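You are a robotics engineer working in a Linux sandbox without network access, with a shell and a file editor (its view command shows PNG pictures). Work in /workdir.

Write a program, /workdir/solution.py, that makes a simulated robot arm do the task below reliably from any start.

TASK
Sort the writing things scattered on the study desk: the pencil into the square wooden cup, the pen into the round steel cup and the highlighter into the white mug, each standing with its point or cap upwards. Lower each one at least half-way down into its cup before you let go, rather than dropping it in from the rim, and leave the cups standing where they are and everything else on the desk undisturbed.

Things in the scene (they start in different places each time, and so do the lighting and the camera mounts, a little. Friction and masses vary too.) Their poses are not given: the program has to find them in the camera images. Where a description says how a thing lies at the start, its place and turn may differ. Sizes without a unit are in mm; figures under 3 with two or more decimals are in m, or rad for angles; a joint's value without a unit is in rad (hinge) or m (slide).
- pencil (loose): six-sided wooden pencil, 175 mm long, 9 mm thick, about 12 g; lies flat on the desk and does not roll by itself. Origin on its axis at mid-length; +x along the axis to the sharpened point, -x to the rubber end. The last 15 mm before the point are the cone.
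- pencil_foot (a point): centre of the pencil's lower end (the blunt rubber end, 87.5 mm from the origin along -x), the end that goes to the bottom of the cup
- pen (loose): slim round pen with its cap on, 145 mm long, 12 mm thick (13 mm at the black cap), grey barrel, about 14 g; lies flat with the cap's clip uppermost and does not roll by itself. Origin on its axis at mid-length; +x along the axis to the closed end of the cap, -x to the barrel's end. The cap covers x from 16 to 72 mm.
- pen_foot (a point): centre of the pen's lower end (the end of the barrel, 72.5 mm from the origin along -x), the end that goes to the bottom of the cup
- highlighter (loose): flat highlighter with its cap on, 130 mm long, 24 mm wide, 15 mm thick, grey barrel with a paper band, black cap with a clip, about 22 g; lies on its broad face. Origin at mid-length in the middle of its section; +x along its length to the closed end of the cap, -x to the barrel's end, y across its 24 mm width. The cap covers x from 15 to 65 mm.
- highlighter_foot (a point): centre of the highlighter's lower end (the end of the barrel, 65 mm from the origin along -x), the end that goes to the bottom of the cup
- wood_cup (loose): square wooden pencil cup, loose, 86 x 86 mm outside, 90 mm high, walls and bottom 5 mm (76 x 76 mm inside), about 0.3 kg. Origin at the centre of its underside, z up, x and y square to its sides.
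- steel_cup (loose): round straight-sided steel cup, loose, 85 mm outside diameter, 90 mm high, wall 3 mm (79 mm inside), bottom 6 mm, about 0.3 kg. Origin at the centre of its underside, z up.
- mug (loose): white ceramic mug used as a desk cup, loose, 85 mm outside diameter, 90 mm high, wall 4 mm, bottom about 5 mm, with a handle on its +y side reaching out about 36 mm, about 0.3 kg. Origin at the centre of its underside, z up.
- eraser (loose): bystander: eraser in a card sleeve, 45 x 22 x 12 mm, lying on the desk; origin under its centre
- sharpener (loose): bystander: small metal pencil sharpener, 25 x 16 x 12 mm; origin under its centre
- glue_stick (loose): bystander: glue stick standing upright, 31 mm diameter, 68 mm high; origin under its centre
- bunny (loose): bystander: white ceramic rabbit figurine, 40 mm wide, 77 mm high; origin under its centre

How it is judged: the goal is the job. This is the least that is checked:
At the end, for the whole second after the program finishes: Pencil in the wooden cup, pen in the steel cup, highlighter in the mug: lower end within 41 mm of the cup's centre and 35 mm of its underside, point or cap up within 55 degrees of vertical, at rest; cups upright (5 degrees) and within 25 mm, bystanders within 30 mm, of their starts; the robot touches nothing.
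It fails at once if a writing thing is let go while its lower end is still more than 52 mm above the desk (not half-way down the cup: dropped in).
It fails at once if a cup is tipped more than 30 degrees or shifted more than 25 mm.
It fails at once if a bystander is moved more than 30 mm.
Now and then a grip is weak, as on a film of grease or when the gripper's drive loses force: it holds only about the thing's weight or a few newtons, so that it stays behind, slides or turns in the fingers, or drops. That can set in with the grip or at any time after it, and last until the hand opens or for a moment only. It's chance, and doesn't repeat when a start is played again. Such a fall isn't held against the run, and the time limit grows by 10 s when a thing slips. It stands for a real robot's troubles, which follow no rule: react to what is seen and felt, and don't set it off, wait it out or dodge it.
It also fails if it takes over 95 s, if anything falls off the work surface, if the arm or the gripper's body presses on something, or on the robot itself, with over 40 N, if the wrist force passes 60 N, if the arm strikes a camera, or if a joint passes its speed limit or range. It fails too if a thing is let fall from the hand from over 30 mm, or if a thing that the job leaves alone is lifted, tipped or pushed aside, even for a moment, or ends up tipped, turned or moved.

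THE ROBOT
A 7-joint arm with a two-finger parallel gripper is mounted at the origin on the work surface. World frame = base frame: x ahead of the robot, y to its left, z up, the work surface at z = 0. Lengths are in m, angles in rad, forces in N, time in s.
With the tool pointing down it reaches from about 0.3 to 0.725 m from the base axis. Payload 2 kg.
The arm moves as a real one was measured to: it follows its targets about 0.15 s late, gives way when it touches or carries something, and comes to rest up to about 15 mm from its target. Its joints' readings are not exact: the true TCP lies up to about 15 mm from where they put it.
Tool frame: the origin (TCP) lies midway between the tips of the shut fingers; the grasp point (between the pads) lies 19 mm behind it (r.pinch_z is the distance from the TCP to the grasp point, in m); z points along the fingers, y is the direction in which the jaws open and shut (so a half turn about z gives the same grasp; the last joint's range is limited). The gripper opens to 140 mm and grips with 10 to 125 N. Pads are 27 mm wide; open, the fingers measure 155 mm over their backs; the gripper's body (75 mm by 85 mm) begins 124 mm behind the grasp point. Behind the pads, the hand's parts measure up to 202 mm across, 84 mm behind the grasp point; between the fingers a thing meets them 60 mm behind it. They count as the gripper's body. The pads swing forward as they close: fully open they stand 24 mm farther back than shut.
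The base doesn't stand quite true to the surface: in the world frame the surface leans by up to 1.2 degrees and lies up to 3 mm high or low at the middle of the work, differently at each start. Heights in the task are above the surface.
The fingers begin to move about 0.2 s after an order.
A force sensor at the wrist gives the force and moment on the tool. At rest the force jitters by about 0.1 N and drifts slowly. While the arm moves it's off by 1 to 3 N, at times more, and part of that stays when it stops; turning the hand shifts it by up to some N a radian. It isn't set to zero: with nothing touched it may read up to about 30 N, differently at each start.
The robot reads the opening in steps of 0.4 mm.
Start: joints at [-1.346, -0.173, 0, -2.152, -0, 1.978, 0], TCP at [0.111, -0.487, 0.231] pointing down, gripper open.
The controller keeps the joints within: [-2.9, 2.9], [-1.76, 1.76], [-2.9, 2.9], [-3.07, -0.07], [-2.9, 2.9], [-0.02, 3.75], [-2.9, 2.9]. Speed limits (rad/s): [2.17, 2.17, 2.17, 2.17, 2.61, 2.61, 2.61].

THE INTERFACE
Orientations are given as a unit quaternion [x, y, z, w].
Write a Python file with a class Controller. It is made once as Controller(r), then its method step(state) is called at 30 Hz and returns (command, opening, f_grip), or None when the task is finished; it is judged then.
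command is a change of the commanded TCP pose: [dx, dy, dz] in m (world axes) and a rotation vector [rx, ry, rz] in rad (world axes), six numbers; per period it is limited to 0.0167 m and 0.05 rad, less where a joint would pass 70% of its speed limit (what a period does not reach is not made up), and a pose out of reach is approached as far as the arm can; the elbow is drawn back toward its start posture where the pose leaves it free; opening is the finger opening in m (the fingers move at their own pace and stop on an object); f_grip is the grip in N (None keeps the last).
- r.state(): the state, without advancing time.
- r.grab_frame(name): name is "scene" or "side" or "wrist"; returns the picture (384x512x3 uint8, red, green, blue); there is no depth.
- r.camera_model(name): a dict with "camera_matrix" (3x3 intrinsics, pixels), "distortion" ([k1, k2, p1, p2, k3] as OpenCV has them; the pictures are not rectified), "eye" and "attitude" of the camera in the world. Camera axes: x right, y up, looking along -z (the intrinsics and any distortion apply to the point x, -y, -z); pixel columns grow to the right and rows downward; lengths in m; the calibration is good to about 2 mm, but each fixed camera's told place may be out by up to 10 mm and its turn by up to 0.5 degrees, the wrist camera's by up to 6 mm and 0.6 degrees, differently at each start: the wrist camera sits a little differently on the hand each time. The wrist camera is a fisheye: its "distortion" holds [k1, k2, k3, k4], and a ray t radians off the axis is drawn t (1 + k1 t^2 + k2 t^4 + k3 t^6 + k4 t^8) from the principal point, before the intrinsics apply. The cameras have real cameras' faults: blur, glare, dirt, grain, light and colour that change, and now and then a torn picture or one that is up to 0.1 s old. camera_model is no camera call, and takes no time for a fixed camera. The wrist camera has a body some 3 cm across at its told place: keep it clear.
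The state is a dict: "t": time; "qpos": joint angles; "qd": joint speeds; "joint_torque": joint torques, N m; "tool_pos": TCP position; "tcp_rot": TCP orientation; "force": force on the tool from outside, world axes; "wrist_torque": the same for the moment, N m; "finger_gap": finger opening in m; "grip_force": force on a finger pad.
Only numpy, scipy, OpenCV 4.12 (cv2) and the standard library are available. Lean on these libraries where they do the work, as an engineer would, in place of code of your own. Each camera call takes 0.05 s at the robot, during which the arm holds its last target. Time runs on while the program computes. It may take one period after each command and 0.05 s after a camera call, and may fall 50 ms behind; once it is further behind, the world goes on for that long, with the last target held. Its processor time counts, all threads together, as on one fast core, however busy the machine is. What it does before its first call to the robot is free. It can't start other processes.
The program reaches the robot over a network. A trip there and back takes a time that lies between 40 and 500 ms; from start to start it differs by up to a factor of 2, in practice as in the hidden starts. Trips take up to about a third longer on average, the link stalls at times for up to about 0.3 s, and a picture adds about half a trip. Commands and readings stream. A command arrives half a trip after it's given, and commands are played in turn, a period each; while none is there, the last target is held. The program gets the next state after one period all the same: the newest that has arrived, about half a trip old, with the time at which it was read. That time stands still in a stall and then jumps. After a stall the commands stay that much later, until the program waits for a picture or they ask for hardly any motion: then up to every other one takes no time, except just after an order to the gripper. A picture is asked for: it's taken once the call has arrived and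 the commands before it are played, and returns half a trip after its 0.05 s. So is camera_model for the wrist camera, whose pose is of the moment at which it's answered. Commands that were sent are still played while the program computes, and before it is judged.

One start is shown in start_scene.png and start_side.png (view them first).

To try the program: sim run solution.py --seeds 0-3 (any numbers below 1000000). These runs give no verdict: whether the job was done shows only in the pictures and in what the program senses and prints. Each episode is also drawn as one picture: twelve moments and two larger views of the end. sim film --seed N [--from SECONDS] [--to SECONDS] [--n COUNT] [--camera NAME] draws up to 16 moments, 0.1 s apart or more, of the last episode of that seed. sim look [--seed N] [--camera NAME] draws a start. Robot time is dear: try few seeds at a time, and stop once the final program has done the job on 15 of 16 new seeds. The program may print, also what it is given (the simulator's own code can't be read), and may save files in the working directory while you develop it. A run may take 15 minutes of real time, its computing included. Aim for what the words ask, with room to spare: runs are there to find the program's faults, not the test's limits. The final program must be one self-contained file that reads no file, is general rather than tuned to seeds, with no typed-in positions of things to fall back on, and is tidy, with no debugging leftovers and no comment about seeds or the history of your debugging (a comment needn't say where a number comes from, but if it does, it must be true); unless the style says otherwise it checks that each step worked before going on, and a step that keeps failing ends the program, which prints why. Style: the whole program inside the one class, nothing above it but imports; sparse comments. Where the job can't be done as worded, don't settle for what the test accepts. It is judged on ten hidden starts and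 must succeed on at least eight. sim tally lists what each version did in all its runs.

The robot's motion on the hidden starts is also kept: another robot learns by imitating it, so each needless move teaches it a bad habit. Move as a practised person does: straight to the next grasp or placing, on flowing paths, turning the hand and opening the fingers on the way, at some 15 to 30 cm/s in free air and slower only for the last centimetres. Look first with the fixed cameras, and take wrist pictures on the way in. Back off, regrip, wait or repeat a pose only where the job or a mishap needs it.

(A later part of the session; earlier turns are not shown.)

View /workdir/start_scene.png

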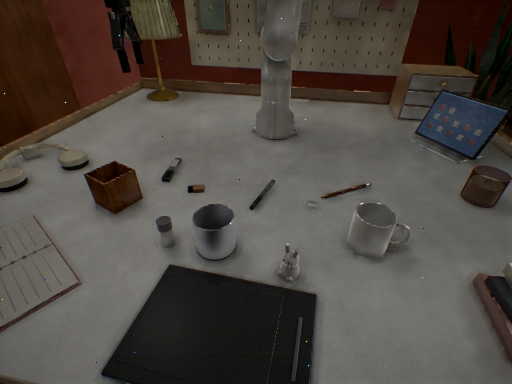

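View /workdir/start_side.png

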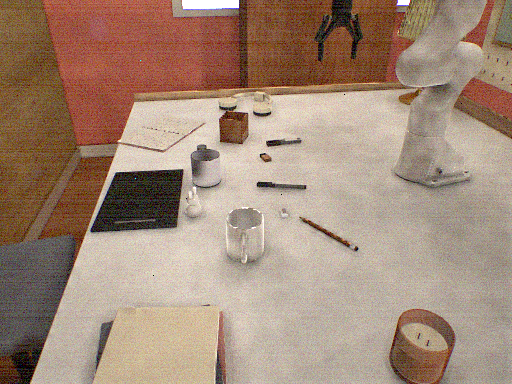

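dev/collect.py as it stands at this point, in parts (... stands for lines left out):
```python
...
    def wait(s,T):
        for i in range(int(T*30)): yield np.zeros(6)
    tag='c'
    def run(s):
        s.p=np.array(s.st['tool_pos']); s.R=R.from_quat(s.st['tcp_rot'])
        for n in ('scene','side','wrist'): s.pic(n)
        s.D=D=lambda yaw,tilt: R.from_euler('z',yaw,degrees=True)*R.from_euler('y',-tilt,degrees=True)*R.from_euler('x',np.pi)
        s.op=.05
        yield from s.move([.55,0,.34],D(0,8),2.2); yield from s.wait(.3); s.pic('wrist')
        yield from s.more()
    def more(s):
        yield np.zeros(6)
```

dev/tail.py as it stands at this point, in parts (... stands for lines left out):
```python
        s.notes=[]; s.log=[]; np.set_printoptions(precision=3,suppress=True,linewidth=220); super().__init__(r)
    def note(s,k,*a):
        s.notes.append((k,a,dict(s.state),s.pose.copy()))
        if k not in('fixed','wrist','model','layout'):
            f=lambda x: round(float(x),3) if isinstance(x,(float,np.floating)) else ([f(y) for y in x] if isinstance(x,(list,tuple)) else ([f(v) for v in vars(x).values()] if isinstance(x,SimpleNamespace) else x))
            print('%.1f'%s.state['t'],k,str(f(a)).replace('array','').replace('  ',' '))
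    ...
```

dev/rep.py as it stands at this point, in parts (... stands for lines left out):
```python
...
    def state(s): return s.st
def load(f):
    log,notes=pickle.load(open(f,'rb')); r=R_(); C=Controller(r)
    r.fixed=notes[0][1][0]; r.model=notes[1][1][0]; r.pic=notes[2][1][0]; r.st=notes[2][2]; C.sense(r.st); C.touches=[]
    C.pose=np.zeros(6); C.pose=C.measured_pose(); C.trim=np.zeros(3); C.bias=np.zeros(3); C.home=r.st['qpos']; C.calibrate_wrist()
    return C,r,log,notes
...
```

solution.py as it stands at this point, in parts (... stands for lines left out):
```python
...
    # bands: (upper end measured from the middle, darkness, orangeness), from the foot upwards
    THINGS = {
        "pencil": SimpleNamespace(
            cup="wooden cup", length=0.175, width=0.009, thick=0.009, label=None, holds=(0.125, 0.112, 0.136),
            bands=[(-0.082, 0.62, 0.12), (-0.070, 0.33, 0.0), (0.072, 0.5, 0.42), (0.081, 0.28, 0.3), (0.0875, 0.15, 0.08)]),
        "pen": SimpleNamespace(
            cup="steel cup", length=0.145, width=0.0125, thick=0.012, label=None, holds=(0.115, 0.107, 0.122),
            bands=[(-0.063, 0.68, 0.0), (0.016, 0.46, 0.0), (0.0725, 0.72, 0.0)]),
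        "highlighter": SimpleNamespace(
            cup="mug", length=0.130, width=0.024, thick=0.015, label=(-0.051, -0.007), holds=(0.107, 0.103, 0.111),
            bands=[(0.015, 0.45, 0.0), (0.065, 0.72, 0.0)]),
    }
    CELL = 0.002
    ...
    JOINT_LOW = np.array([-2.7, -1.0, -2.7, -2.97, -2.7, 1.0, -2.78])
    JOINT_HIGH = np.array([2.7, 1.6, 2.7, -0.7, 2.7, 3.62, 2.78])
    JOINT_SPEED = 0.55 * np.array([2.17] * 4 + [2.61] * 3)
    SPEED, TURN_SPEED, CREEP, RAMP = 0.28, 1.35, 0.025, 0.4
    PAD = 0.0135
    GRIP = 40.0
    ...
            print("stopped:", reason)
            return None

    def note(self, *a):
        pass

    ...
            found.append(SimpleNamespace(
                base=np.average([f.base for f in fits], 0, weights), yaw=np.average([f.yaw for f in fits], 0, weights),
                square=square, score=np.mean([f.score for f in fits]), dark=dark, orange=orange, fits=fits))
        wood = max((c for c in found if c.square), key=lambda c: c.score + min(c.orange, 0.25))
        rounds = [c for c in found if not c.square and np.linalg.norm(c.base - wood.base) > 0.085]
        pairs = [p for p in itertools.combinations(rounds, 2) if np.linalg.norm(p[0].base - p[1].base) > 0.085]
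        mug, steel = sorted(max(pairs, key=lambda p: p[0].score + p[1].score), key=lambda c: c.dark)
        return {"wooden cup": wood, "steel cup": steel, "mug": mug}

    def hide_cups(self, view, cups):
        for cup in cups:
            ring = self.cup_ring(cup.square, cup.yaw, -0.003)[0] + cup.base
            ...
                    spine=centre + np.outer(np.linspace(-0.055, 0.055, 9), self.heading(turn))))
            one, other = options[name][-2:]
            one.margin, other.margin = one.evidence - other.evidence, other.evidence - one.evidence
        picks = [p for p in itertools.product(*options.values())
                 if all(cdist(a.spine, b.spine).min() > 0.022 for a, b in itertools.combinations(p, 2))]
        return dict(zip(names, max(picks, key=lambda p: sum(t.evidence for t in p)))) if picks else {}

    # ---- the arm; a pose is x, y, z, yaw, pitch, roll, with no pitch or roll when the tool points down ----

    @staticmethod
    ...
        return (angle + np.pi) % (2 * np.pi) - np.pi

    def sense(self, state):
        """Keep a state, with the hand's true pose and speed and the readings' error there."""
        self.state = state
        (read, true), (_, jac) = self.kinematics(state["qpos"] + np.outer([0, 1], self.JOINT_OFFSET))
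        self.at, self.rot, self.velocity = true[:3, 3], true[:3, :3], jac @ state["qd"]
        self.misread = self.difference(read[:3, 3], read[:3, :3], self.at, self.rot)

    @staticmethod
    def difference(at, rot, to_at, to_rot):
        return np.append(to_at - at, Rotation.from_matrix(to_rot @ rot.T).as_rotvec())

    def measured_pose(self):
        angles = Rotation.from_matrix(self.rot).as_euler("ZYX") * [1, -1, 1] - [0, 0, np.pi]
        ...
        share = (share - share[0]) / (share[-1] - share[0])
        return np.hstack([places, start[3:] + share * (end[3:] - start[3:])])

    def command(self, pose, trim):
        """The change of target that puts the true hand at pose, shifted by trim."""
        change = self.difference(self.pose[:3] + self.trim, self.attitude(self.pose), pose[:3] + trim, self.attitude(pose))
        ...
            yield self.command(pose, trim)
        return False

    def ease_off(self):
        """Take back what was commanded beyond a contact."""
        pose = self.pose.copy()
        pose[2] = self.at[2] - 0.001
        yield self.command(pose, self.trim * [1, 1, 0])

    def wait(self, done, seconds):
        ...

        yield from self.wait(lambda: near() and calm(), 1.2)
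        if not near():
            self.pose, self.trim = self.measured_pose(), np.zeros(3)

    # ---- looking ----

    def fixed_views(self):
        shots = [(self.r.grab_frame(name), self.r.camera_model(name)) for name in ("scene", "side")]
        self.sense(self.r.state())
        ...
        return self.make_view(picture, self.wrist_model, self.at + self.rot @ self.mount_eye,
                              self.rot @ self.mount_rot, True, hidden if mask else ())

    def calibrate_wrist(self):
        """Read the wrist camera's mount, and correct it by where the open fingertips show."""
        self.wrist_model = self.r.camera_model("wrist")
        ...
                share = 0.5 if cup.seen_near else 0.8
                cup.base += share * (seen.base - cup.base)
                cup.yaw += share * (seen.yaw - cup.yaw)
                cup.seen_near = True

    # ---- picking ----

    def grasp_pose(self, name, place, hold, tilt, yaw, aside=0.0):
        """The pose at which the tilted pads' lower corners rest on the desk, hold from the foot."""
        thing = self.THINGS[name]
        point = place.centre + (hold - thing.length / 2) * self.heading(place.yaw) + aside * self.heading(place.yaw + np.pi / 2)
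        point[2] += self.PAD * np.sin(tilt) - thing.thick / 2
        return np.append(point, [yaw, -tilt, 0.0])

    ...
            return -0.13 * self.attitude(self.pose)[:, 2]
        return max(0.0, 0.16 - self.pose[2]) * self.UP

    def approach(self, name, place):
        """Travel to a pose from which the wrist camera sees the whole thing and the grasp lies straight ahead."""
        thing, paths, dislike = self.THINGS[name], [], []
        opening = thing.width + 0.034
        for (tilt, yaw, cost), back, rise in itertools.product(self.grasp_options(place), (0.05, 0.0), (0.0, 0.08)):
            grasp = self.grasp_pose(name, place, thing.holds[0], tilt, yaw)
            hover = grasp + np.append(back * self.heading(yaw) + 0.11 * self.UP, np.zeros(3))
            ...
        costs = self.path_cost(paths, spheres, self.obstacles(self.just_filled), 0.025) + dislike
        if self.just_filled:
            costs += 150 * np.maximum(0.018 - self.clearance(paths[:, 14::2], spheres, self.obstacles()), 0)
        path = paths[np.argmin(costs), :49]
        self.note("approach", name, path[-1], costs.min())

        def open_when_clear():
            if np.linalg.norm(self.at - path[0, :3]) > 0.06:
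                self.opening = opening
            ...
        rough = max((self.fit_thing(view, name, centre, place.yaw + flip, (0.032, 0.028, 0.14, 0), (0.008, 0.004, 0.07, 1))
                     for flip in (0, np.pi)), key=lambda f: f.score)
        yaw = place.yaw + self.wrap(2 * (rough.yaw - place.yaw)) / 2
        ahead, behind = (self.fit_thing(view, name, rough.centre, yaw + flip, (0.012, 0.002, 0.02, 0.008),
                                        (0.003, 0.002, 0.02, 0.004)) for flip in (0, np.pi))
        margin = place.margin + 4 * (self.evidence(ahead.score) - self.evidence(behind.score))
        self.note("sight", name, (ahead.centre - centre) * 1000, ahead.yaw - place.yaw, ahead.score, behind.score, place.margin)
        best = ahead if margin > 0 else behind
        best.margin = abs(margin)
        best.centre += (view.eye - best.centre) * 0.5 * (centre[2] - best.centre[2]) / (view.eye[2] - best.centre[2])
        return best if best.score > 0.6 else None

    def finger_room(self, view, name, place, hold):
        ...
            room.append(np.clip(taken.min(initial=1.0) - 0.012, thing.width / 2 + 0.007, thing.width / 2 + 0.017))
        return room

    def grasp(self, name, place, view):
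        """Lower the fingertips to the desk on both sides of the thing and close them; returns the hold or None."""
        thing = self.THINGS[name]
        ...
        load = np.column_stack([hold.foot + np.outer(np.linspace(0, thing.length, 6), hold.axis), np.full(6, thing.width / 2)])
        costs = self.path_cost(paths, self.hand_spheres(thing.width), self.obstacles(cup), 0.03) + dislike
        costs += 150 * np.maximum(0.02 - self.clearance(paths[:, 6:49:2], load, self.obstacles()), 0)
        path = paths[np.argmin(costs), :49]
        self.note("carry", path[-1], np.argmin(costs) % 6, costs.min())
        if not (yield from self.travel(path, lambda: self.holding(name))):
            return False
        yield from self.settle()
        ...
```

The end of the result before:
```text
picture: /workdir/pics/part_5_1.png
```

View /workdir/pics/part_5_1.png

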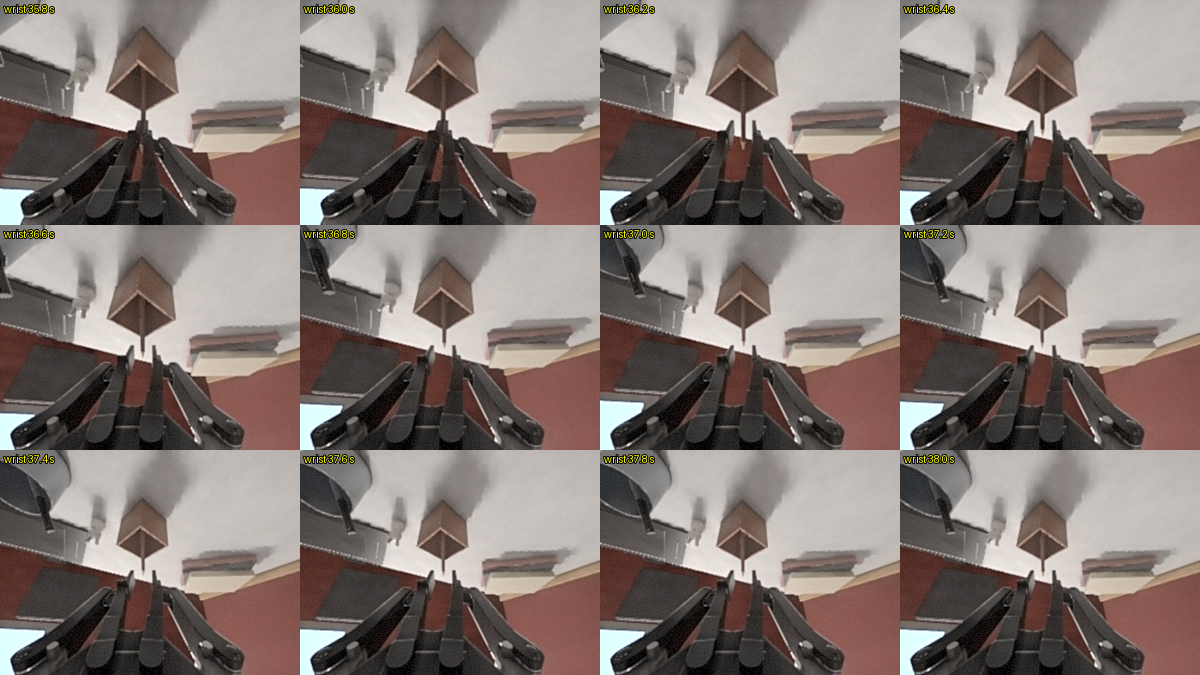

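```bash
cd /workdir; cat > dev/inh.py <<'E'
from rep import *
import glob
rows=[]
for f in sorted(glob.glob('/workdir/dev/data/r_*.pkl')):
    C,r,log,notes=load(f)
    for i,n in enumerate(notes):
        if n[0]!='hold': continue
        at(C,[m for m in notes[:i] if m[0]=='wrist'][-1]); v=C.wrist_view(); name,h=n[1]; T=C.THINGS[name]
        s,u=np.meshgrid(np.arange(-.03,.125,.0005),np.arange(-.025,.025,.0005))
        px=C.project(v,C.at+(h.foot+s[...,None]*h.axis+u[...,None]*[0,1,0])@C.rot.T)
        a=C.sample(v.rgb,px)[:,:,::-1]; a=np.clip(a*220/np.percentile(a,97),0,255); e=C.sample(v.edges,px)[...,0]
        b=np.dstack([np.clip(e,0,1),0*e,np.clip(-e,0,1)])*255
        for im in (a,b): im[:12,60]=(0,255,0); im[[int(50-T.width*1e3),int(50+T.width*1e3)],:20]=(0,255,0)
        rows.append(np.hstack([a,b]).astype('u1'))
while len(rows)%3: rows.append(rows[0]*0)
cv2.imwrite('/workdir/m.png',np.vstack([np.hstack(rows[i:i+3]) for i in range(0,len(rows),3)]))
E
cd dev; python3 inh.py
```

View /workdir/m.png

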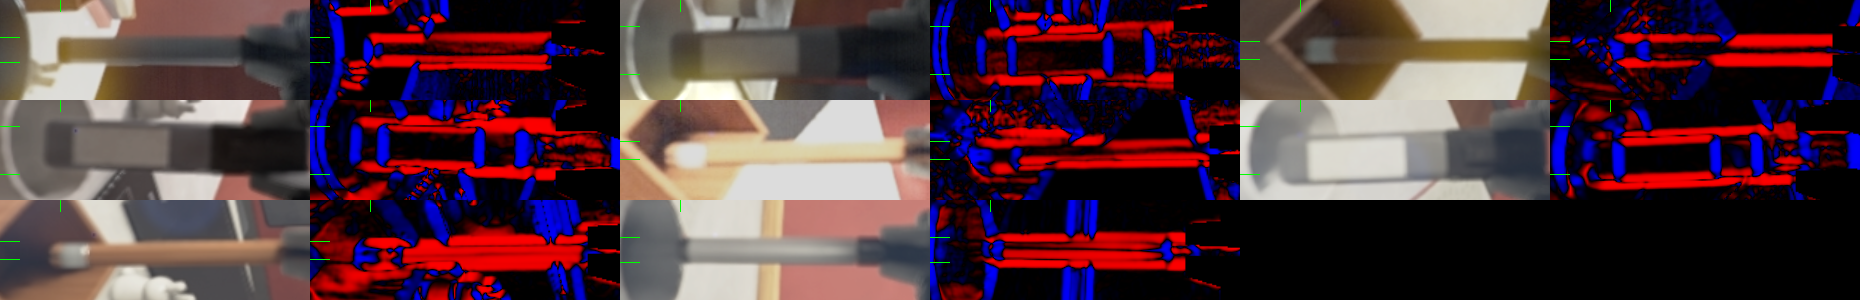

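```bash
cd /workdir; python3 - <<'E'
s=open('solution.py').read()
# command composition
s=s.replace('''        self.misread = self.difference(read[:3, 3], read[:3, :3], self.at, self.rot)

    @staticmethod
    def difference(at, rot, to_at, to_rot):
        return np.append(to_at - at, Rotation.from_matrix(to_rot @ rot.T).as_rotvec())
''','''        self.misplaced, self.misturned = read[:3, 3] - self.at, self.rot.T @ read[:3, :3]
''').replace("the readings' error there","how far the readings are off there")
a=s.index("    def command("); b=s.index("    def glide")
s=s[:a]+'''    def target(self):
        return self.pose[:3] + self.trim + self.misplaced, self.attitude(self.pose) @ self.misturned

    def command(self, pose, trim):
        """The change of target that puts the true hand at pose, shifted by trim."""
        self.pose, self.trim = pose, trim
        (at, rot), self.sent = self.sent, self.target()
        return np.append(self.sent[0] - at, Rotation.from_matrix(self.sent[1] @ rot.T).as_rotvec())

    def restart_from_here(self):
        self.pose, self.trim = self.measured_pose(), np.zeros(3)
        self.sent = self.target()

'''+s[b:]
s=s.replace("            self.pose, self.trim = self.measured_pose(), np.zeros(3)\n\n    # ---- looking","            self.restart_from_here()\n\n    # ---- looking")
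s=s.replace('''        pose[2] = self.at[2] - 0.001
        yield self.command(pose, self.trim * [1, 1, 0])''','''        pose[2] = self.at[2] + lift
        yield self.command(pose, self.trim * [1, 1, 0])''').replace("def ease_off(self):","def ease_off(self, lift):")
s=s.replace("0.28, 1.35, 0.025, 0.4","0.28, 1.35, 0.022, 0.4")
# thing table: marks
s=s.replace("holds=(0.125, 0.112, 0.136),","holds=(0.125, 0.112, 0.136),\n            marks=(0.0, 0.0175),").replace("holds=(0.115, 0.107, 0.122),","holds=(0.115, 0.107, 0.122),\n            marks=(0.0, 0.0095, 0.0885),").replace("holds=(0.107, 0.103, 0.111),","holds=(0.107, 0.103, 0.111),\n            marks=(0.0, 0.014, 0.058, 0.08),")
# find_things with an "absent" option
a=s.index("        picks = [p for"); b=s.index("    # ---- the arm")
s=s[:a]+'''        absent = SimpleNamespace(evidence=0.55 * len(views), spine=np.empty((0, 3)))
        picks = [p for p in itertools.product(*(found + [absent] for found in options.values()))
                 if all(cdist(a.spine, b.spine).min(initial=1.0) > 0.015 for a, b in itertools.combinations(p, 2))]
        best = max(picks, key=lambda p: sum(t.evidence for t in p))
        return {name: place for name, place in zip(names, best) if place is not absent}

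'''+s[b:]
a=s.index("    def fixed_views"); b=s.index("    def calibrate_wrist")
s=s[:a]+'''    def hand_parts(self):
        """Corners of convex pieces that cover the fingers and the gripper's body."""
        g = self.state["finger_gap"] / 2
        pad = list(itertools.product((-0.015, 0.015), (g - 0.001, g + 0.009), (0.0, -0.07)))
        links = [(x, y, z) for x in (-0.02, 0.02) for y, z in ((g, -0.062), (g + 0.03, -0.062), (0, -0.15), (0.075, -0.15))]
        body = list(itertools.product((-0.04, 0.04), (0, 0.045), (-0.14, -0.26)))
        return [self.at + np.multiply(part, [1, side, 1]) @ self.rot.T for part in (pad, links, body) for side in (1, -1)]

    def fixed_views(self):
        shots = [(self.r.grab_frame(name), self.r.camera_model(name)) for name in ("scene", "side")]
        self.sense(self.r.state())
        self.note("fixed", shots)
        return [self.make_view(picture, model, np.array(model["eye"]), Rotation.from_quat(model["attitude"]).as_matrix(),
                               False, self.hand_parts()) for picture, model in shots]

    def wrist_view(self, mask=True):
        picture = self.r.grab_frame("wrist")
        self.sense(self.r.state())
        self.note("wrist", picture)
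        return self.make_view(picture, self.wrist_model, self.at + self.rot @ self.mount_eye,
                              self.rot @ self.mount_rot, True, self.hand_parts()[:4] if mask else ())

'''+s[b:]
s=s.replace('''                cup.seen_near = True
''','''                cup.seen_near = True

    def fixed_search(self, views):
        for k, view in enumerate(views):
            self.hide_cups(view, [cup.fits[k] for cup in self.cups.values()])
        return views
''') if 0 else s
s=s.replace("(0.012, 0.002, 0.02, 0.008),\n                                        (0.003, 0.002, 0.02, 0.004))","(0.012, 0.002, 0.02, 0.008),\n                                        (0.003, 0.002, 0.02, 0.004))")
s=s.replace("* 0.5 * (centre[2] - best.centre[2])","* (centre[2] - best.centre[2])")
s=s.replace("        return best if best.score > 0.6 else None","        return best if best.score > 0.58 else None")
s=s.replace("point[2] += self.PAD * np.sin(tilt) - thing.thick / 2","point[2] += self.PAD * np.sin(tilt) - thing.thick / 2 - 0.002")
# split planning from motion in approach
s=s.replace('''    def approach(self, name, place):
        """Travel to a pose from which the wrist camera sees the whole thing and the grasp lies straight ahead."""
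        thing, paths, dislike = self.THINGS[name], [], []
        opening = thing.width + 0.034
''','''    def plan_approach(self, name, place, opening):
        """A path to where the wrist camera sees the whole thing and the grasp lies straight ahead."""
        thing, paths, dislike = self.THINGS[name], [], []
''')
s=s.replace('''        path = paths[np.argmin(costs), :49]
        self.note("approach", name, path[-1], costs.min())

        def open_when_clear():''','''        self.note("approach", name, paths[np.argmin(costs), 48], costs.min())
        return paths[np.argmin(costs), :49]

    def go_empty(self, path, opening):
        def open_when_clear():''')
a=s.index("    def grasp(self")
s=s[:a]+'''    def plan_grasp(self, name, place, rooms):
        thing = self.THINGS[name]
        options = [(hold, tilt, yaw, cost + 0.3 * (hold != thing.holds[0]) + 3 * abs(tilt + self.pose[4]) - 80 * sum(rooms[hold]))
                   for tilt, yaw, cost in self.grasp_options(place) if abs(yaw - self.pose[3]) < 1 for hold in thing.holds]
        if not options:
            return None, None
        grasps = np.array([self.grasp_pose(name, place, hold, tilt, yaw, -np.diff(rooms[hold])[0] / 2)
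                           for hold, tilt, yaw, _ in options])
        paths = np.array([self.descent(self.pose, grasp, 17) for grasp in grasps])
        costs = self.path_cost(paths, self.hand_spheres(self.opening), self.obstacles(), 0.015) + [o[3] for o in options]
        best = np.argmin(costs)
        self.note("grasp", options[best][:3], rooms[options[best][0]], costs.min() + 80 * sum(rooms[options[best][0]]))
        return grasps[best], rooms[options[best][0]]

    def grasp(self, name, place, view):
        """Lower the fingertips to the desk on both sides of the thing and close them; returns the hold or None."""
        thing = self.THINGS[name]
        grasp, room = self.plan_grasp(name, place, {hold: self.finger_room(view, name, place, hold) for hold in thing.holds})
        if grasp is None:
            return None
        self.opening = sum(room)
        gate = (grasp[2] + thing.thick + 0.002, max(0.003, min(room) - thing.width / 2 - 0.008))
        touched = yield from self.lower(self.descent(self.pose, grasp), np.zeros(3), grasp[2] + 0.004, gate,
                                        lambda push: push > 5 or self.state["grip_force"] > 0.5)
        self.note("touch", touched, (self.measured_pose() - grasp) * 1000)
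        too_high = self.at[2] > grasp[2] + 0.015
        yield from self.ease_off(0.001)
        if too_high:
            return None
        yield from self.wait(lambda: False, 2 * self.DT)  # the pads swing forward as they close: unload them first
        self.opening = 0.0
        yield from self.wait(lambda: self.state["finger_gap"] < thing.width + 0.003, 1.5)
        yield from self.wait(lambda: self.state["grip_force"] > 0.6 * self.GRIP, 0.3)
        closed = self.measured_pose()
        self.note("closed", self.state["finger_gap"] * 1000, self.state["grip_force"], (closed - grasp) * 1000)
        if not self.holding(name) or self.state["finger_gap"] > thing.width + 0.003:
            self.opening = sum(room)
            yield from self.wait(lambda: self.state["finger_gap"] > self.opening - 0.005, 1.0)
            return None
        tilt = -closed[4]
        desk = closed[2] - self.PAD * abs(np.sin(tilt))
        self.touches.append((*closed[:2], desk))
        rise = thing.thick / 2 + desk - closed[2]
        hold = SimpleNamespace(pivot=np.array([0.004, 0.0, -rise / np.cos(tilt) - 0.004 * np.tan(tilt)]),
                               angle=np.pi / 2 - tilt, aside=0.0)
        hold.reach = (self.at + self.rot @ hold.pivot - place.centre) @ self.heading(place.yaw) + thing.length / 2
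        return hold

    def holding(self, name):
        return self.state["finger_gap"] > self.THINGS[name].thick - 0.0065

    # ---- the thing in the hand: its foot lies reach from the pivot between the pads, at angle to the fingers ----

    @staticmethod
    def held_line(pivot, angle, reach, aside):
        """The foot and the direction from it to the top, in the tool frame."""
        axis = np.stack(np.broadcast_arrays(np.sin(angle), -aside / reach, -np.cos(angle)), -1)
        return pivot - np.asarray(reach)[..., None] * axis, axis

    def held_outline_score(self, view, name, feet, axes, reach):
        """How much of a held thing's sides and cross marks the wrist picture shows, for each pose."""
        thing = self.THINGS[name]
        upright = cv2.dilate(-view.edges[..., 0], np.ones((1, 4)))
        level = cv2.GaussianBlur(view.edges[..., 0], (0, 0), 1.5)

        def pixels(along, across):
            points = feet[:, None] + along[..., None] * axes[:, None] + [0, across, 0]
            return self.project(view, self.at + points @ self.rot.T)

        left, right = (pixels(np.outer(reach - 0.015, np.linspace(0.02, 1, 30)), side * thing.width / 2) for side in (1, -1))
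        sides = np.minimum(self.sample(upright, left), self.sample(upright, right))
        shown = np.minimum(self.sample(view.valid, left), self.sample(view.valid, right))
        length = np.maximum(left[:, -1, 1] - left[:, 0, 1], 0)
        marks = np.mean([self.sample(level, pixels(np.array([thing.marks]), side * thing.width / 5)) for side in (1, -1)], 0)
        return ((sides - 0.3) * shown).mean(1) * length / 25 + 0.6 * np.maximum(marks, 0).sum(1) * np.minimum(length / 50, 1)

    def measure_hold(self, view, name, hold):
        """See how the thing now sits in the fingers, calling on the fixed cameras if it seems to have slipped."""
        thing = self.THINGS[name]
        grid = np.array(list(itertools.product(
            hold.angle + np.arange(-42, 42) * 0.05, hold.reach + np.arange(-4, 14) * 0.0025, np.arange(-3, 4) * 0.003)))
        grid = grid[(grid[:, 0] > -0.6) & (grid[:, 0] < max(hold.angle + 0.2, self.pose[4] + 0.2)) & (grid[:, 1] < thing.length + 0.008)]
        feet, axes = self.held_line(hold.pivot, *grid.T)
        turned, slid = np.abs(grid[:, 0] - hold.angle), np.abs(grid[:, 1] - hold.reach)
        score = self.held_outline_score(view, name, feet, axes, grid[:, 1])
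        score -= np.minimum(3 * turned, 0.6) + 25 * slid
        best = np.argmax(score)
        self.note("held", name, grid[best] - [hold.angle, hold.reach, 0], score[best])
        slipped = turned[best] > 0.11 or slid[best] > 0.011 or score[best] < 1.5
        if slipped or self.DEV:
            score = score.reshape(-1, 7)
            line = np.arange(len(score)) * 7 + score.argmax(1)
            total = score.max(1)
            centres, along = self.at + (feet + thing.length / 2 * axes)[line] @ self.rot.T, axes[line] @ self.rot.T
            cup = self.cups[thing.cup]
            for fixed, fit in zip(self.fixed_views(), cup.fits):
                right = np.cross(self.at - fixed.eye, self.UP)
                shifts = fit.base - cup.base + np.outer(np.arange(-3, 4) * 0.003, right / np.linalg.norm(right))
                match = np.max([self.thing_score(fixed, name, centres + s, along, self.rot[:, 1]) for s in shifts], 0)
                total = total + 4 * np.maximum(match, 0) ** 2
                self.note("held2", grid[line[match.argmax()]] - [hold.angle, hold.reach, 0], match.max())
            best = line[np.argmax(total)]
            self.note("held3", grid[best] - [hold.angle, hold.reach, 0], total.max())
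        hold.angle, hold.reach, hold.aside = grid[best]
        return turned[best] > 0.11 or slid[best] > 0.011

    # ---- placing ----

    def placing_options(self, cup):
        """Yaws to lean a thing towards, how far, and where its foot goes."""
        bearing = np.arctan2(cup.base[1], cup.base[0])
        if not cup.square:
            return [(yaw, lean, -0.012 * self.heading(yaw))
                    for yaw in bearing + np.arange(-5, 6) * 0.26 for lean in (0.26, 0.38)]
        # a pencil rolls along a flat rim and its foot skids: it stays put with its top in a corner, its foot at a wall
        return [(wall + 0.35 * side, 0.42, -0.021 * self.heading(wall) + 0.011 * side * self.heading(wall + np.pi / 2))
                for wall in cup.yaw + np.arange(-3, 3) * np.pi / 2 for side in (1, -1)
                if abs(wall + 0.35 * side - bearing) < 1.5]

    def standing_pose(self, hold, foot, yaw, lean):
        """The pose that puts the held thing's foot at a point, its top leaning away from the hand."""
        pose = np.array([0, 0, 0, yaw, hold.angle - lean, 0])
        pose[:3] = foot - self.attitude(pose) @ self.held_line(hold.pivot, hold.angle, hold.reach, hold.aside)[0]
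        return pose

    def short_of_cup(self, hold, cup, yaw, lean):
        return self.standing_pose(hold, cup.base - 0.05 * self.heading(yaw) + 0.135 * self.UP, yaw, lean)

    def insertion(self, start, hold, cup, yaw, lean, spot, count=49):
        over, end = (self.standing_pose(hold, cup.base + offset, yaw, lean)
                     for offset in (0.125 * self.UP - 0.006 * self.heading(yaw), spot - 0.006 * self.UP))
        return self.curve(start, end, (over - start)[:3] * [1.15, 1.15, 0.3], (over - end)[:3] * 0.9, (0.0, 0.4), count)

    def plan_carry(self, name, hold, upright, next_yaw):
        """A path that lifts the thing and stands it up just short of its cup, and the placing it leads to."""
        thing = self.THINGS[name]
        cup, paths, dislike = self.cups[thing.cup], [], []
        options = list(itertools.product(self.placing_options(cup), (0.0,) if upright else (0.18, 0.25, 0.33)))
        for (yaw, lean, spot), rise in options:
            short = self.short_of_cup(hold, cup, yaw, lean * (not upright))
            way = self.curve(self.pose, short, max(0.0, rise - self.pose[2]) * self.UP,
                             max(0.0, rise - 0.18) / 2 * self.UP - 0.03 * self.heading(yaw) * (not upright), (0.14, 0.92))
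            paths.append(np.vstack([way, self.insertion(short, hold, cup, yaw, lean * (not upright), spot, 13)[1:]]))
            dislike.append(4 * lean + 0.3 * abs(yaw - next_yaw))
        paths = np.array(paths)
        foot, axis = self.held_line(hold.pivot, hold.angle, hold.reach, hold.aside)
        load = np.column_stack([foot + np.outer(np.linspace(0, thing.length, 6), axis), np.full(6, thing.width / 2)])
        hanging = paths[:, 8:49:2] * [1, 1, 1, 0, 0, 0]
        costs = self.path_cost(paths, self.hand_spheres(thing.width), self.obstacles(cup), 0.03) + dislike
        costs += 150 * np.maximum(0.02 - self.clearance(paths[:, 6:49:2], load, self.obstacles()), 0)
        costs += 40 * np.maximum(0.015 - self.clearance(hanging, np.array([[0, 0, hold.reach, 0.01]]), self.obstacles()), 0)
        self.note("carry", paths[np.argmin(costs), 48], options[np.argmin(costs)][1], costs.min())
        return paths[np.argmin(costs), :49], options[np.argmin(costs)][0]

    def lower_into_cup(self, name, hold, yaw, lean, spot):
        """Lower the foot to the cup's bottom; returns False if it meets something on the way."""
        cup = self.cups[self.THINGS[name].cup]
        foot = self.held_line(hold.pivot, hold.angle, hold.reach, hold.aside)[0]
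        path = self.insertion(self.pose, hold, cup, yaw, lean, spot)
        low = path[-1, 2] + 0.012
        touched = yield from self.lower(
            path, foot, low + 0.004, (low + 0.095, 0.011),
            lambda push: push > (2.2 if self.at[2] < low + 0.016 else 4.5) or not self.holding(name))
        self.note("bottom", touched, (self.at + self.rot @ foot - cup.base - spot) * 1000,
                  (self.measured_pose() - path[-1])[3:] * 57, self.state["finger_gap"])
        reached = self.at[2] < low + 0.028
        yield from self.ease_off(0.0)
        return reached

    def put_in_cup(self, name, hold, next_yaw):
        """Carry the held thing to its cup and stand it in; returns False if it falls on the way."""
        thing = self.THINGS[name]
        cup, upright = self.cups[thing.cup], False
        path, (yaw, lean, spot) = self.plan_carry(name, hold, upright, next_yaw)
        for _ in range(self.TRIES):
            if not (yield from self.travel(path, lambda: self.holding(name))):
                return False
            yield from self.settle()
            view = self.wrist_view()
            if not self.holding(name):
                return False
            self.update_cups(view)
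            self.note("hold", name, SimpleNamespace(**vars(hold)))
            # a thing that has slipped goes in upright, so that it does not matter if it still hangs loose
            upright = self.measure_hold(view, name, hold) or upright
            entry_lean = 0.0 if upright else lean
            if abs(hold.angle - entry_lean - self.pose[4]) < 0.3 or not upright:
                if (yield from self.lower_into_cup(name, hold, yaw, entry_lean, spot)):
                    break
                if not self.holding(name):
                    return False
                upright, here = True, self.pose
                out = np.array([*here[:2], self.short_of_cup(hold, cup, yaw, entry_lean)[2], *here[3:]])
                yield from self.travel(np.linspace(here, out, 49))
            path, (yaw, lean, spot) = self.plan_carry(name, hold, upright, self.pose[3])
        else:
            raise RuntimeError(f"the {name} would not go into the {thing.cup}")
        if upright and cup.square and self.holding(name):
            stand = self.pose[:3] + self.attitude(self.pose) @ self.held_line(hold.pivot, hold.angle, hold.reach, hold.aside)[0]
            yield from self.travel(np.array([self.standing_pose(hold, stand, yaw, t) for t in np.linspace(0, 0.85 * lean, 49)]))
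            yield from self.settle()
        self.opening = thing.width + 0.022
        if not (yield from self.wait(lambda: self.state["finger_gap"] > thing.width + 0.008, 2.0)):
            raise RuntimeError("the fingers do not open")
        cup.extras.append((*(0.04 * self.heading(yaw)[:2]), 0.04, 0.9 * thing.length))
        cup.filled, self.just_filled = True, cup
        return True

    # ---- the job ----

    def search_fixed(self, views, names, near=0.3, far=0.62):
        for k, view in enumerate(views):
            self.hide_cups(view, [cup.fits[k] for cup in self.cups.values()])
        return self.find_things(views, names, near, far)

    def search(self, name, todo, around):
        """Find a thing that is not where it should be: with the fixed cameras, then from above."""
        found = self.search_fixed(self.fixed_views(), todo, 0.25, 0.72)
        self.note("search", {n: (p.centre, p.yaw, p.evidence) for n, p in found.items()})
        bearing = np.arctan2(around[1], around[0])
        for aside in (0.0, -0.5, 0.5):
            if name in found:
                break
            yaw = np.clip(bearing + aside, -0.8, 0.8)
            look = np.array([*(0.58 * self.heading(yaw)[:2]), 0.3, yaw, 0.1, 0.0])
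            yield from self.go_empty(self.curve(self.pose, look, self.departure() + 0.06 * self.UP, np.zeros(3), (0.15, 0.9)), self.opening)
            view = self.wrist_view()
            self.hide_cups(view, self.cups.values())
            found = {n: p for n, p in self.find_things([view], todo, 0.25, 0.72).items() if p.score > 0.7}
            self.note("search2", {n: (p.centre, p.yaw, p.evidence) for n, p in found.items()})
        return found.get(name)

    def sort_thing(self, name, place, todo, next_yaw):
        """Put one thing into its cup; returns False if it is nowhere to be seen."""
        opening, around = self.THINGS[name].width + 0.034, self.pose[:3]
        for _ in range(self.TRIES + 1):
            if place is None:
                place = yield from self.search(name, todo, around)
            if place is None:
                return False
            yield from self.go_empty(self.plan_approach(name, place, opening), opening)
            view, around = self.wrist_view(), place.centre
            seen = self.sight_thing(view, name, place)
            if seen is None:
                view = self.wrist_view()
                seen = self.sight_thing(view, name, place)
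            self.update_cups(view)
            place = seen
            hold = place and (yield from self.grasp(name, place, view))
            if not hold:
                continue
            if (yield from self.put_in_cup(name, hold, next_yaw)):
                return True
            print(f"the {name} slipped from the fingers")
            if np.linalg.norm((self.at - place.centre) * [2, 2, 1]) > 0.16:
                around, place = self.at, None
                yield from self.settle()
        raise RuntimeError(f"could not pick up the {name} and keep hold of it")

    def survey(self):
        """Find the cups and the writing things with the fixed cameras."""
        for _ in range(self.TRIES):
            views = self.fixed_views()
            self.cups = self.find_cups(views)
            if self.cups:
                break
        else:
            raise RuntimeError("the three cups cannot be made out")
        for cup in self.cups.values():
            corners = self.heading(cup.yaw + np.pi / 4 + np.arange(4) * np.pi / 2) * 0.04
            cup.extras = [(x, y, 0.021, self.RIM) for x, y, _ in corners] if cup.square else []
            cup.filled = cup.seen_near = False
        self.cups["mug"].extras.append((0, 0, 0.07, 0.07))  # its handle, whichever way it points
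        return self.search_fixed(views, list(self.THINGS))

    def run(self):
        self.pose, self.just_filled, self.touches = np.zeros(6), None, []
        self.restart_from_here()
        places = self.survey()
        self.calibrate_wrist()
        todo, missing = list(self.THINGS), []
        while todo:
            known = sorted((n for n in todo if n in places), key=lambda n: np.linalg.norm(places[n].centre - self.pose[:3]))
            name = (known or todo)[0]
            cup = self.cups[self.THINGS[name].cup]
            following = min((places[n] for n in known[1:]), key=lambda p: np.linalg.norm(p.centre - cup.base), default=None)
            next_yaw = self.grasp_options(following)[0][1] if following else np.arctan2(cup.base[1], cup.base[0])
            if not (yield from self.sort_thing(name, places.get(name), todo, next_yaw)):
                missing.append(name)
            todo.remove(name)
        leave = 0.65 * self.departure()
        yield from self.travel(np.linspace(self.pose, self.pose + np.append(leave, np.zeros(3)), 49))
        yield from self.settle()
        if missing:
            raise RuntimeError(f"cannot find the {' or the '.join(missing)} on the desk")
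'''
s=s.replace("    TRIES = 4\n","    TRIES = 4\n    DEV = False\n")
a=s.index("        wood = max((c"); b=s.index("    def hide_cups")
s=s[:a]+'''        wood = max((c for c in found if c.square), key=lambda c: c.score + min(c.orange, 0.25), default=None)
        if wood is None or wood.score < 0.4:
            return None
        rounds = [c for c in found if not c.square and c.score > 0.3 and np.linalg.norm(c.base - wood.base) > 0.085]
        pairs = [p for p in itertools.combinations(rounds, 2) if np.linalg.norm(p[0].base - p[1].base) > 0.085]
        if not pairs:
            return None
        mug, steel = sorted(max(pairs, key=lambda p: p[0].score + p[1].score), key=lambda c: c.dark)
        return {"wooden cup": wood, "steel cup": steel, "mug": mug}

'''+s[b:]
open('solution.py','w').write(s)
t=open('dev/tail.py').read()
t=t.replace("    def note(s","""    DEV=True
    def run(s):
        yield from super().run()
        print('done at %.1f'%s.state['t'])
        if s.TOP:
            c=s.cups['wooden cup']; b=np.arctan2(c.base[1],c.base[0]); p=np.array([*(c.base+.085*s.heading(b))[:2],.24,b,-.05,0])
            yield from s.travel(s.curve(s.pose,p,.15*s.UP,.05*s.UP)); yield from s.settle(); s.wrist_view(); s.notes[-1]=('top',)+s.notes[-1][1:]+(c.base,)
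    TOP=True
    def note(s""").replace("'model','layout')","'model','layout','hold','mount')")
open('dev/tail.py','w').write(t)
E
cat > dev/plan.py <<'E'
from rep import *
rng=np.random.default_rng(int(sys.argv[1])); C,r,log,notes=load('/workdir/dev/data/r_1063380.pkl'); st0=dict(r.st); out=[]
def pol(r,a): return np.array([r*np.cos(a),r*np.sin(a),0])
def go(path,tag,sph,leave=None):
    q=C.predict_joints(path[None,::2])[0]; F=C.kinematics(q)[0]; err=np.linalg.norm(F[:,:3,3]-path[::2,:3],axis=1).max()
    lim=np.maximum(C.JOINT_LOW-q,q-C.JOINT_HIGH).max(0); gap=C.clearance(path[None],sph,C.obstacles(leave))[0]; T=C.step_times(path[::2],C.SPEED,q).sum()
    out.append((tag,T,lim.max(),gap,err))
    if lim.max()>.03 or gap<.004 or err>.003: print(it,n,tag,'lim',lim.argmax()+1,round(lim.max(),2),'gap',round(gap*1e3),'err',round(err*1e3),path[-1],'r',np.hypot(*path[-1,:2]).round(2))
    st=dict(st0); st['qpos']=q[-1]-C.JOINT_OFFSET; C.sense(st); C.pose=path[-1]
for it in range(60):
    C.sense(st0); C.pose=np.zeros(6); C.pose=C.measured_pose(); C.just_filled=None; C.cups={}
    for l,a in zip(rng.permutation(['wooden cup','steel cup','mug']),(-.49,0,.49)):
        c=SimpleNamespace(base=pol(rng.uniform(.57,.68),a+rng.uniform(-.13,.13)),yaw=rng.uniform(0,1.57),square=l[0]=='w',filled=False)
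        c.extras=[(x,y,.021,.09) for x,y,_ in C.heading(c.yaw+np.pi/4+np.arange(4)*np.pi/2)*.04] if c.square else [(0,0,.07,.07)]*(l=='mug'); C.cups[l]=c
    pl={}
    for n,a in zip(rng.permutation(list(C.THINGS)),(-.62,0,.62)):
        while 1:
            p=SimpleNamespace(centre=pol(rng.uniform(.43,.52),a+rng.uniform(-.13,.13))+[0,0,.006],yaw=rng.uniform(-np.pi,np.pi))
            sp=p.centre+np.outer(np.linspace(-.5,.5,9)*C.THINGS[n].length,C.heading(p.yaw))
            if cdist(sp,[c.base for c in C.cups.values()]).min()>.085: break
        pl[str(n)]=p
    for n,p in pl.items():
        T=C.THINGS[n]; C.opening=T.width+.034; sph=C.hand_spheres(C.opening)
        go(C.plan_approach(n,p,C.opening),'app',sph,C.just_filled); C.just_filled=None
        g,_=C.plan_grasp(n,p,{h:[C.opening/2]*2 for h in T.holds}); go(C.descent(C.pose,g),'desc',sph); C.pose=g
        out.append(('tilt',-g[4],abs(C.wrap(g[3]-p.yaw)),0,0))
        h=SimpleNamespace(pivot=np.zeros(3),angle=np.pi/2+g[4],reach=T.holds[0],aside=0.); cup=C.cups[T.cup]; sph=C.hand_spheres(T.width)
        path,(yaw,lean,spot)=C.plan_carry(n,h,False,0); go(path,'carry',sph); go(C.insertion(C.pose,h,cup,yaw,lean,spot),'ins',sph,cup)
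        cup.extras.append((*(0.04*C.heading(yaw)[:2]),.04,.9*T.length)); C.just_filled=cup
for tag in('app','desc','carry','ins','tilt'): print(tag,np.percentile([o[1:] for o in out if o[0]==tag],[0,10,50,90,100],axis=0).T.round(3).tolist())
E
cd dev; sed -i 's/r.fixed=notes\[0\]\[1\]\[0\]; r.model=notes\[1\]\[1\]\[0\]; r.pic=notes\[2\]\[1\]\[0\]; r.st=notes\[2\]\[2\]/G=lambda k:[n for n in notes if n[0]==k][0]; r.fixed=G("fixed")[1][0]; r.model=G("model")[1][0]; r.pic=G("wrist")[1][0]; r.st=G("wrist")[2]/' rep.py; time python3 plan.py 0
```

```text
0 pen desc lim 4 -0.37 gap -16 err 0 [ 0.38  -0.293 -0.018  1.443 -0.42   0.   ] r 0.48
0 pen carry lim 4 -0.37 gap -3 err 0 [0.51  0.339 0.246 1.123 0.891 0.   ] r 0.61
1 highlighter app lim 6 0.89 gap 116 err 24 [ 0.39   0.091  0.112  2.587 -0.42   0.   ] r 0.4
1 highlighter desc lim 6 0.67 gap 80 err 0 [ 0.433  0.065 -0.02   2.727 -0.42   0.   ] r 0.44
1 highlighter carry lim 6 1.7 gap 76 err 0 [0.601 0.071 0.234 0.909 0.771 0.   ] r 0.6
1 highlighter ins lim 6 1.67 gap 154 err 0 [0.624 0.101 0.093 0.909 0.771 0.   ] r 0.63
1 pencil app lim 6 2.06 gap 102 err 0 [ 0.387  0.242  0.115 -1.119 -0.42   0.   ] r 0.46
1 pencil desc lim 6 2.05 gap 72 err 0 [ 0.392  0.232 -0.017 -1.119 -0.42   0.   ] r 0.46
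1 pencil carry lim 6 2.05 gap 80 err 0 [ 0.558  0.326  0.249 -0.14   0.731  0.   ] r 0.65
1 pencil ins lim 6 1.68 gap 172 err 0 [ 0.594  0.338  0.108 -0.14   0.731  0.   ] r 0.68
3 pencil desc lim 4 -0.6 gap -19 err 0 [ 0.497  0.023 -0.022 -0.536 -0.04   0.   ] r 0.5
3 pencil carry lim 4 -0.46 gap -6 err 0 [ 0.589  0.067  0.249 -0.648  1.111  0.   ] r 0.59
3 highlighter app lim 5 0.54 gap 41 err 0 [ 0.26   0.317  0.109  2.686 -0.17   0.   ] r 0.41
3 highlighter desc lim 5 0.54 gap 94 err 0 [ 0.305  0.295 -0.025  2.686 -0.04   0.   ] r 0.42
3 highlighter carry lim 6 0.56 gap 60 err 0 [ 0.482  0.296  0.238 -0.256  1.271  0.   ] r 0.57
4 pencil app lim 4 -0.0 gap 94 err 15 [ 0.399  0.03   0.115  2.708 -0.42   0.   ] r 0.4
7 pen app lim 4 0.0 gap 69 err 3 [ 0.433 -0.018  0.114 -3.174 -0.42   0.   ] r 0.43
8 pencil desc lim 6 -0.87 gap -18 err 0 [ 0.418  0.275 -0.017  1.713 -0.42   0.   ] r 0.5
8 pencil carry lim 4 -0.69 gap -8 err 0 [0.504 0.299 0.249 1.472 0.731 0.   ] r 0.59
9 pencil app lim 4 -0.06 gap 61 err 11 [ 0.37  -0.032  0.115 -2.29  -0.42   0.   ] r 0.37
10 pen app lim 4 -0.22 gap 40 err 3 [ 0.38   0.335  0.114  1.936 -0.42   0.   ] r 0.51
12 highlighter desc lim 4 -0.88 gap -33 err 0 [ 0.52  -0.018 -0.02  -1.295 -0.42   0.   ] r 0.52
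12 highlighter carry lim 4 -0.57 gap -17 err 0 [ 0.6    0.022  0.238 -0.769  0.891  0.   ] r 0.6
12 pen carry lim 7 0.03 gap 112 err 0 [ 0.547 -0.332  0.246 -1.081  1.011  0.   ] r 0.64
14 highlighter desc lim 4 -0.71 gap -34 err 0 [ 0.407 -0.333 -0.025 -1.069 -0.04   0.   ] r 0.53
14 highlighter carry lim 7 -0.36 gap -20 err 0 [ 0.507 -0.302  0.238 -1.61   1.271  0.   ] r 0.59
14 pen app lim 5 0.65 gap 43 err 1 [ 0.362  0.024  0.11   2.409 -0.17   0.   ] r 0.36
14 pen desc lim 5 0.65 gap 134 err 0 [ 0.399 -0.009 -0.023  2.409 -0.04   0.   ] r 0.4
14 pen carry lim 6 0.59 gap 52 err 1 [ 0.479  0.308  0.246 -0.499  1.271  0.   ] r 0.57
16 highlighter app lim 4 -0.05 gap 104 err 7 [ 0.407 -0.017  0.112 -2.621 -0.42   0.   ] r 0.41
16 pencil desc lim 6 -0.86 gap -7 err 0 [ 0.418  0.249 -0.017 -0.46  -0.42   0.   ] r 0.49
16 pencil carry lim 4 -0.6 gap 0 err 0 [ 0.484  0.34   0.249 -0.181  0.731  0.   ] r 0.59
17 highlighter carry lim 4 -0.01 gap 89 err 21 [ 0.502  0.348  0.238 -0.466  0.891  0.   ] r 0.61
19 pencil app lim 4 -0.19 gap 55 err 4 [ 0.457  0.248  0.113 -0.824 -0.3    0.   ] r 0.52
21 pencil desc lim 4 -0.53 gap 1 err 0 [ 0.476  0.021 -0.022  0.706 -0.04   0.   ] r 0.48
23 pencil desc lim 4 -0.74 gap -10 err 0 [ 0.414 -0.238 -0.017  0.593 -0.42   0.   ] r 0.48
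28 pencil app lim 4 -0.26 gap 137 err 6 [ 0.381  0.327  0.115  2.208 -0.42   0.   ] r 0.5
29 highlighter desc lim 4 -0.6 gap -16 err 0 [ 0.37  -0.331 -0.025 -1.292 -0.04   0.   ] r 0.5
29 highlighter carry lim 4 -0.29 gap -6 err 6 [ 0.574  0.313  0.234 -0.816  1.151  0.   ] r 0.65
32 pen desc lim 4 -0.42 gap -17 err 0 [ 0.411 -0.246 -0.018  1.45  -0.42   0.   ] r 0.48
32 pen carry lim 4 -0.43 gap 2 err 0 [0.605 0.236 0.246 1.175 0.891 0.   ] r 0.65
33 pencil app lim 4 -0.06 gap 44 err 3 [ 0.376  0.202  0.115 -2.169 -0.42   0.   ] r 0.43
34 pencil app lim 5 1.14 gap 90 err 1 [ 0.409 -0.075  0.112 -2.129 -0.17   0.   ] r 0.42
34 pencil desc lim 5 1.33 gap 72 err 0 [ 0.403 -0.085 -0.022 -2.129 -0.04   0.   ] r 0.41
34 pencil carry lim 5 1.28 gap 85 err 11 [0.669 0.048 0.249 0.659 1.111 0.   ] r 0.67
34 pencil ins lim 2 0.61 gap 114 err 0 [0.686 0.083 0.108 0.659 1.111 0.   ] r 0.69
34 highlighter app lim 6 1.72 gap 96 err 1 [ 0.324  0.258  0.112  2.701 -0.42   0.   ] r 0.41
34 highlighter desc lim 6 1.72 gap 93 err 0 [ 0.365  0.238 -0.02   2.701 -0.42   0.   ] r 0.44
34 highlighter carry lim 6 2.19 gap 103 err 0 [ 0.554 -0.229  0.234 -1.708  0.771  0.   ] r 0.6
34 highlighter ins lim 6 1.73 gap 101 err 0 [ 0.549 -0.266  0.093 -1.708  0.771  0.   ] r 0.61
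35 highlighter app lim 4 -0.07 gap 124 err 56 [ 0.343  0.293  0.112  3.615 -0.42   0.   ] r 0.45
42 highlighter desc lim 4 -0.69 gap -16 err 0 [ 0.436 -0.294 -0.025  0.43  -0.04   0.   ] r 0.53
42 highlighter carry lim 7 -0.38 gap -2 err 0 [ 0.502 -0.375  0.238  0.163  1.271  0.   ] r 0.63
42 pencil desc lim 4 -0.52 gap -2 err 0 [ 0.478  0.021 -0.022  1.079 -0.04   0.   ] r 0.48
44 pencil app lim 6 0.59 gap -11 err 0 [ 0.329  0.173  0.11  -1.687 -0.04   0.   ] r 0.37
44 pencil desc lim 5 0.42 gap 67 err 0 [ 0.34   0.234 -0.022 -1.987 -0.04   0.   ] r 0.41
44 pencil carry lim 6 0.73 gap 73 err 0 [ 0.641 -0.025  0.249  0.529  1.111  0.   ] r 0.64
46 highlighter desc lim 4 -0.61 gap -19 err 0 [ 0.474 -0.046 -0.02  -1.611 -0.42   0.   ] r 0.48
46 highlighter carry lim 4 -0.61 gap -11 err 0 [ 0.57  -0.233  0.238 -1.193  0.891  0.   ] r 0.62
48 highlighter desc lim 4 -0.56 gap -15 err 0 [ 0.398 -0.278 -0.025 -1.346 -0.04   0.   ] r 0.49
48 highlighter carry lim 7 -0.36 gap 0 err 0 [ 0.502 -0.299  0.238 -1.344  1.271  0.   ] r 0.58
49 pen desc lim 6 -0.82 gap 2 err 0 [ 0.476 -0.039 -0.018 -0.894 -0.42   0.   ] r 0.48
52 pen desc lim 4 -0.53 gap -8 err 0 [ 0.479  0.032 -0.023  0.951 -0.04   0.   ] r 0.48
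52 pen carry lim 7 -0.4 gap 1 err 0 [0.499 0.309 0.246 1.624 1.271 0.   ] r 0.59
58 highlighter desc lim 4 -0.55 gap 0 err 0 [ 0.479 -0.063 -0.025 -0.699 -0.04   0.   ] r 0.48
59 highlighter desc lim 4 -0.59 gap -13 err 0 [ 0.472 -0.011 -0.02   1.527 -0.42   0.   ] r 0.47
59 highlighter carry lim 4 -0.44 gap -1 err 0 [ 0.554 -0.058  0.238  0.704  0.891  0.   ] r 0.56
app [[0.895, 1.279, 1.926, 3.316, 4.398], [-0.821, -0.719, -0.337, -0.031, 2.057], [-0.011, 0.036, 0.085, 0.146, 0.235], [0.0, 0.0, 0.0, 0.001, 0.056]]
desc [[0.466, 0.522, 0.529, 0.674, 1.444], [-0.926, -0.827, -0.533, -0.027, 2.05], [-0.034, 0.004, 0.057, 0.121, 0.188], [0.0, 0.0, 0.0, 0.0, 0.001]]
carry [[1.303, 1.47, 1.887, 2.776, 4.672], [-0.928, -0.652, -0.395, -0.083, 2.188], [-0.02, 0.016, 0.063, 0.124, 0.143], [0.0, 0.0, 0.0, 0.0, 0.021]]
ins [[0.598, 0.598, 0.598, 0.601, 0.636], [-0.855, -0.704, -0.476, -0.167, 1.729], [0.014, 0.057, 0.135, 0.273, 0.356], [0.0, 0.0, 0.0, 0.0, 0.0]]
tilt [[0.04, 0.04, 0.42, 0.42, 0.42], [0.0, 0.0, 0.0, 0.0, 0.3], [0.0, 0.0, 0.0, 0.0, 0.0], [0.0, 0.0, 0.0, 0.0, 0.0]]

real	0m52.784s
user	0m50.053s
sys	0m3.191s
```

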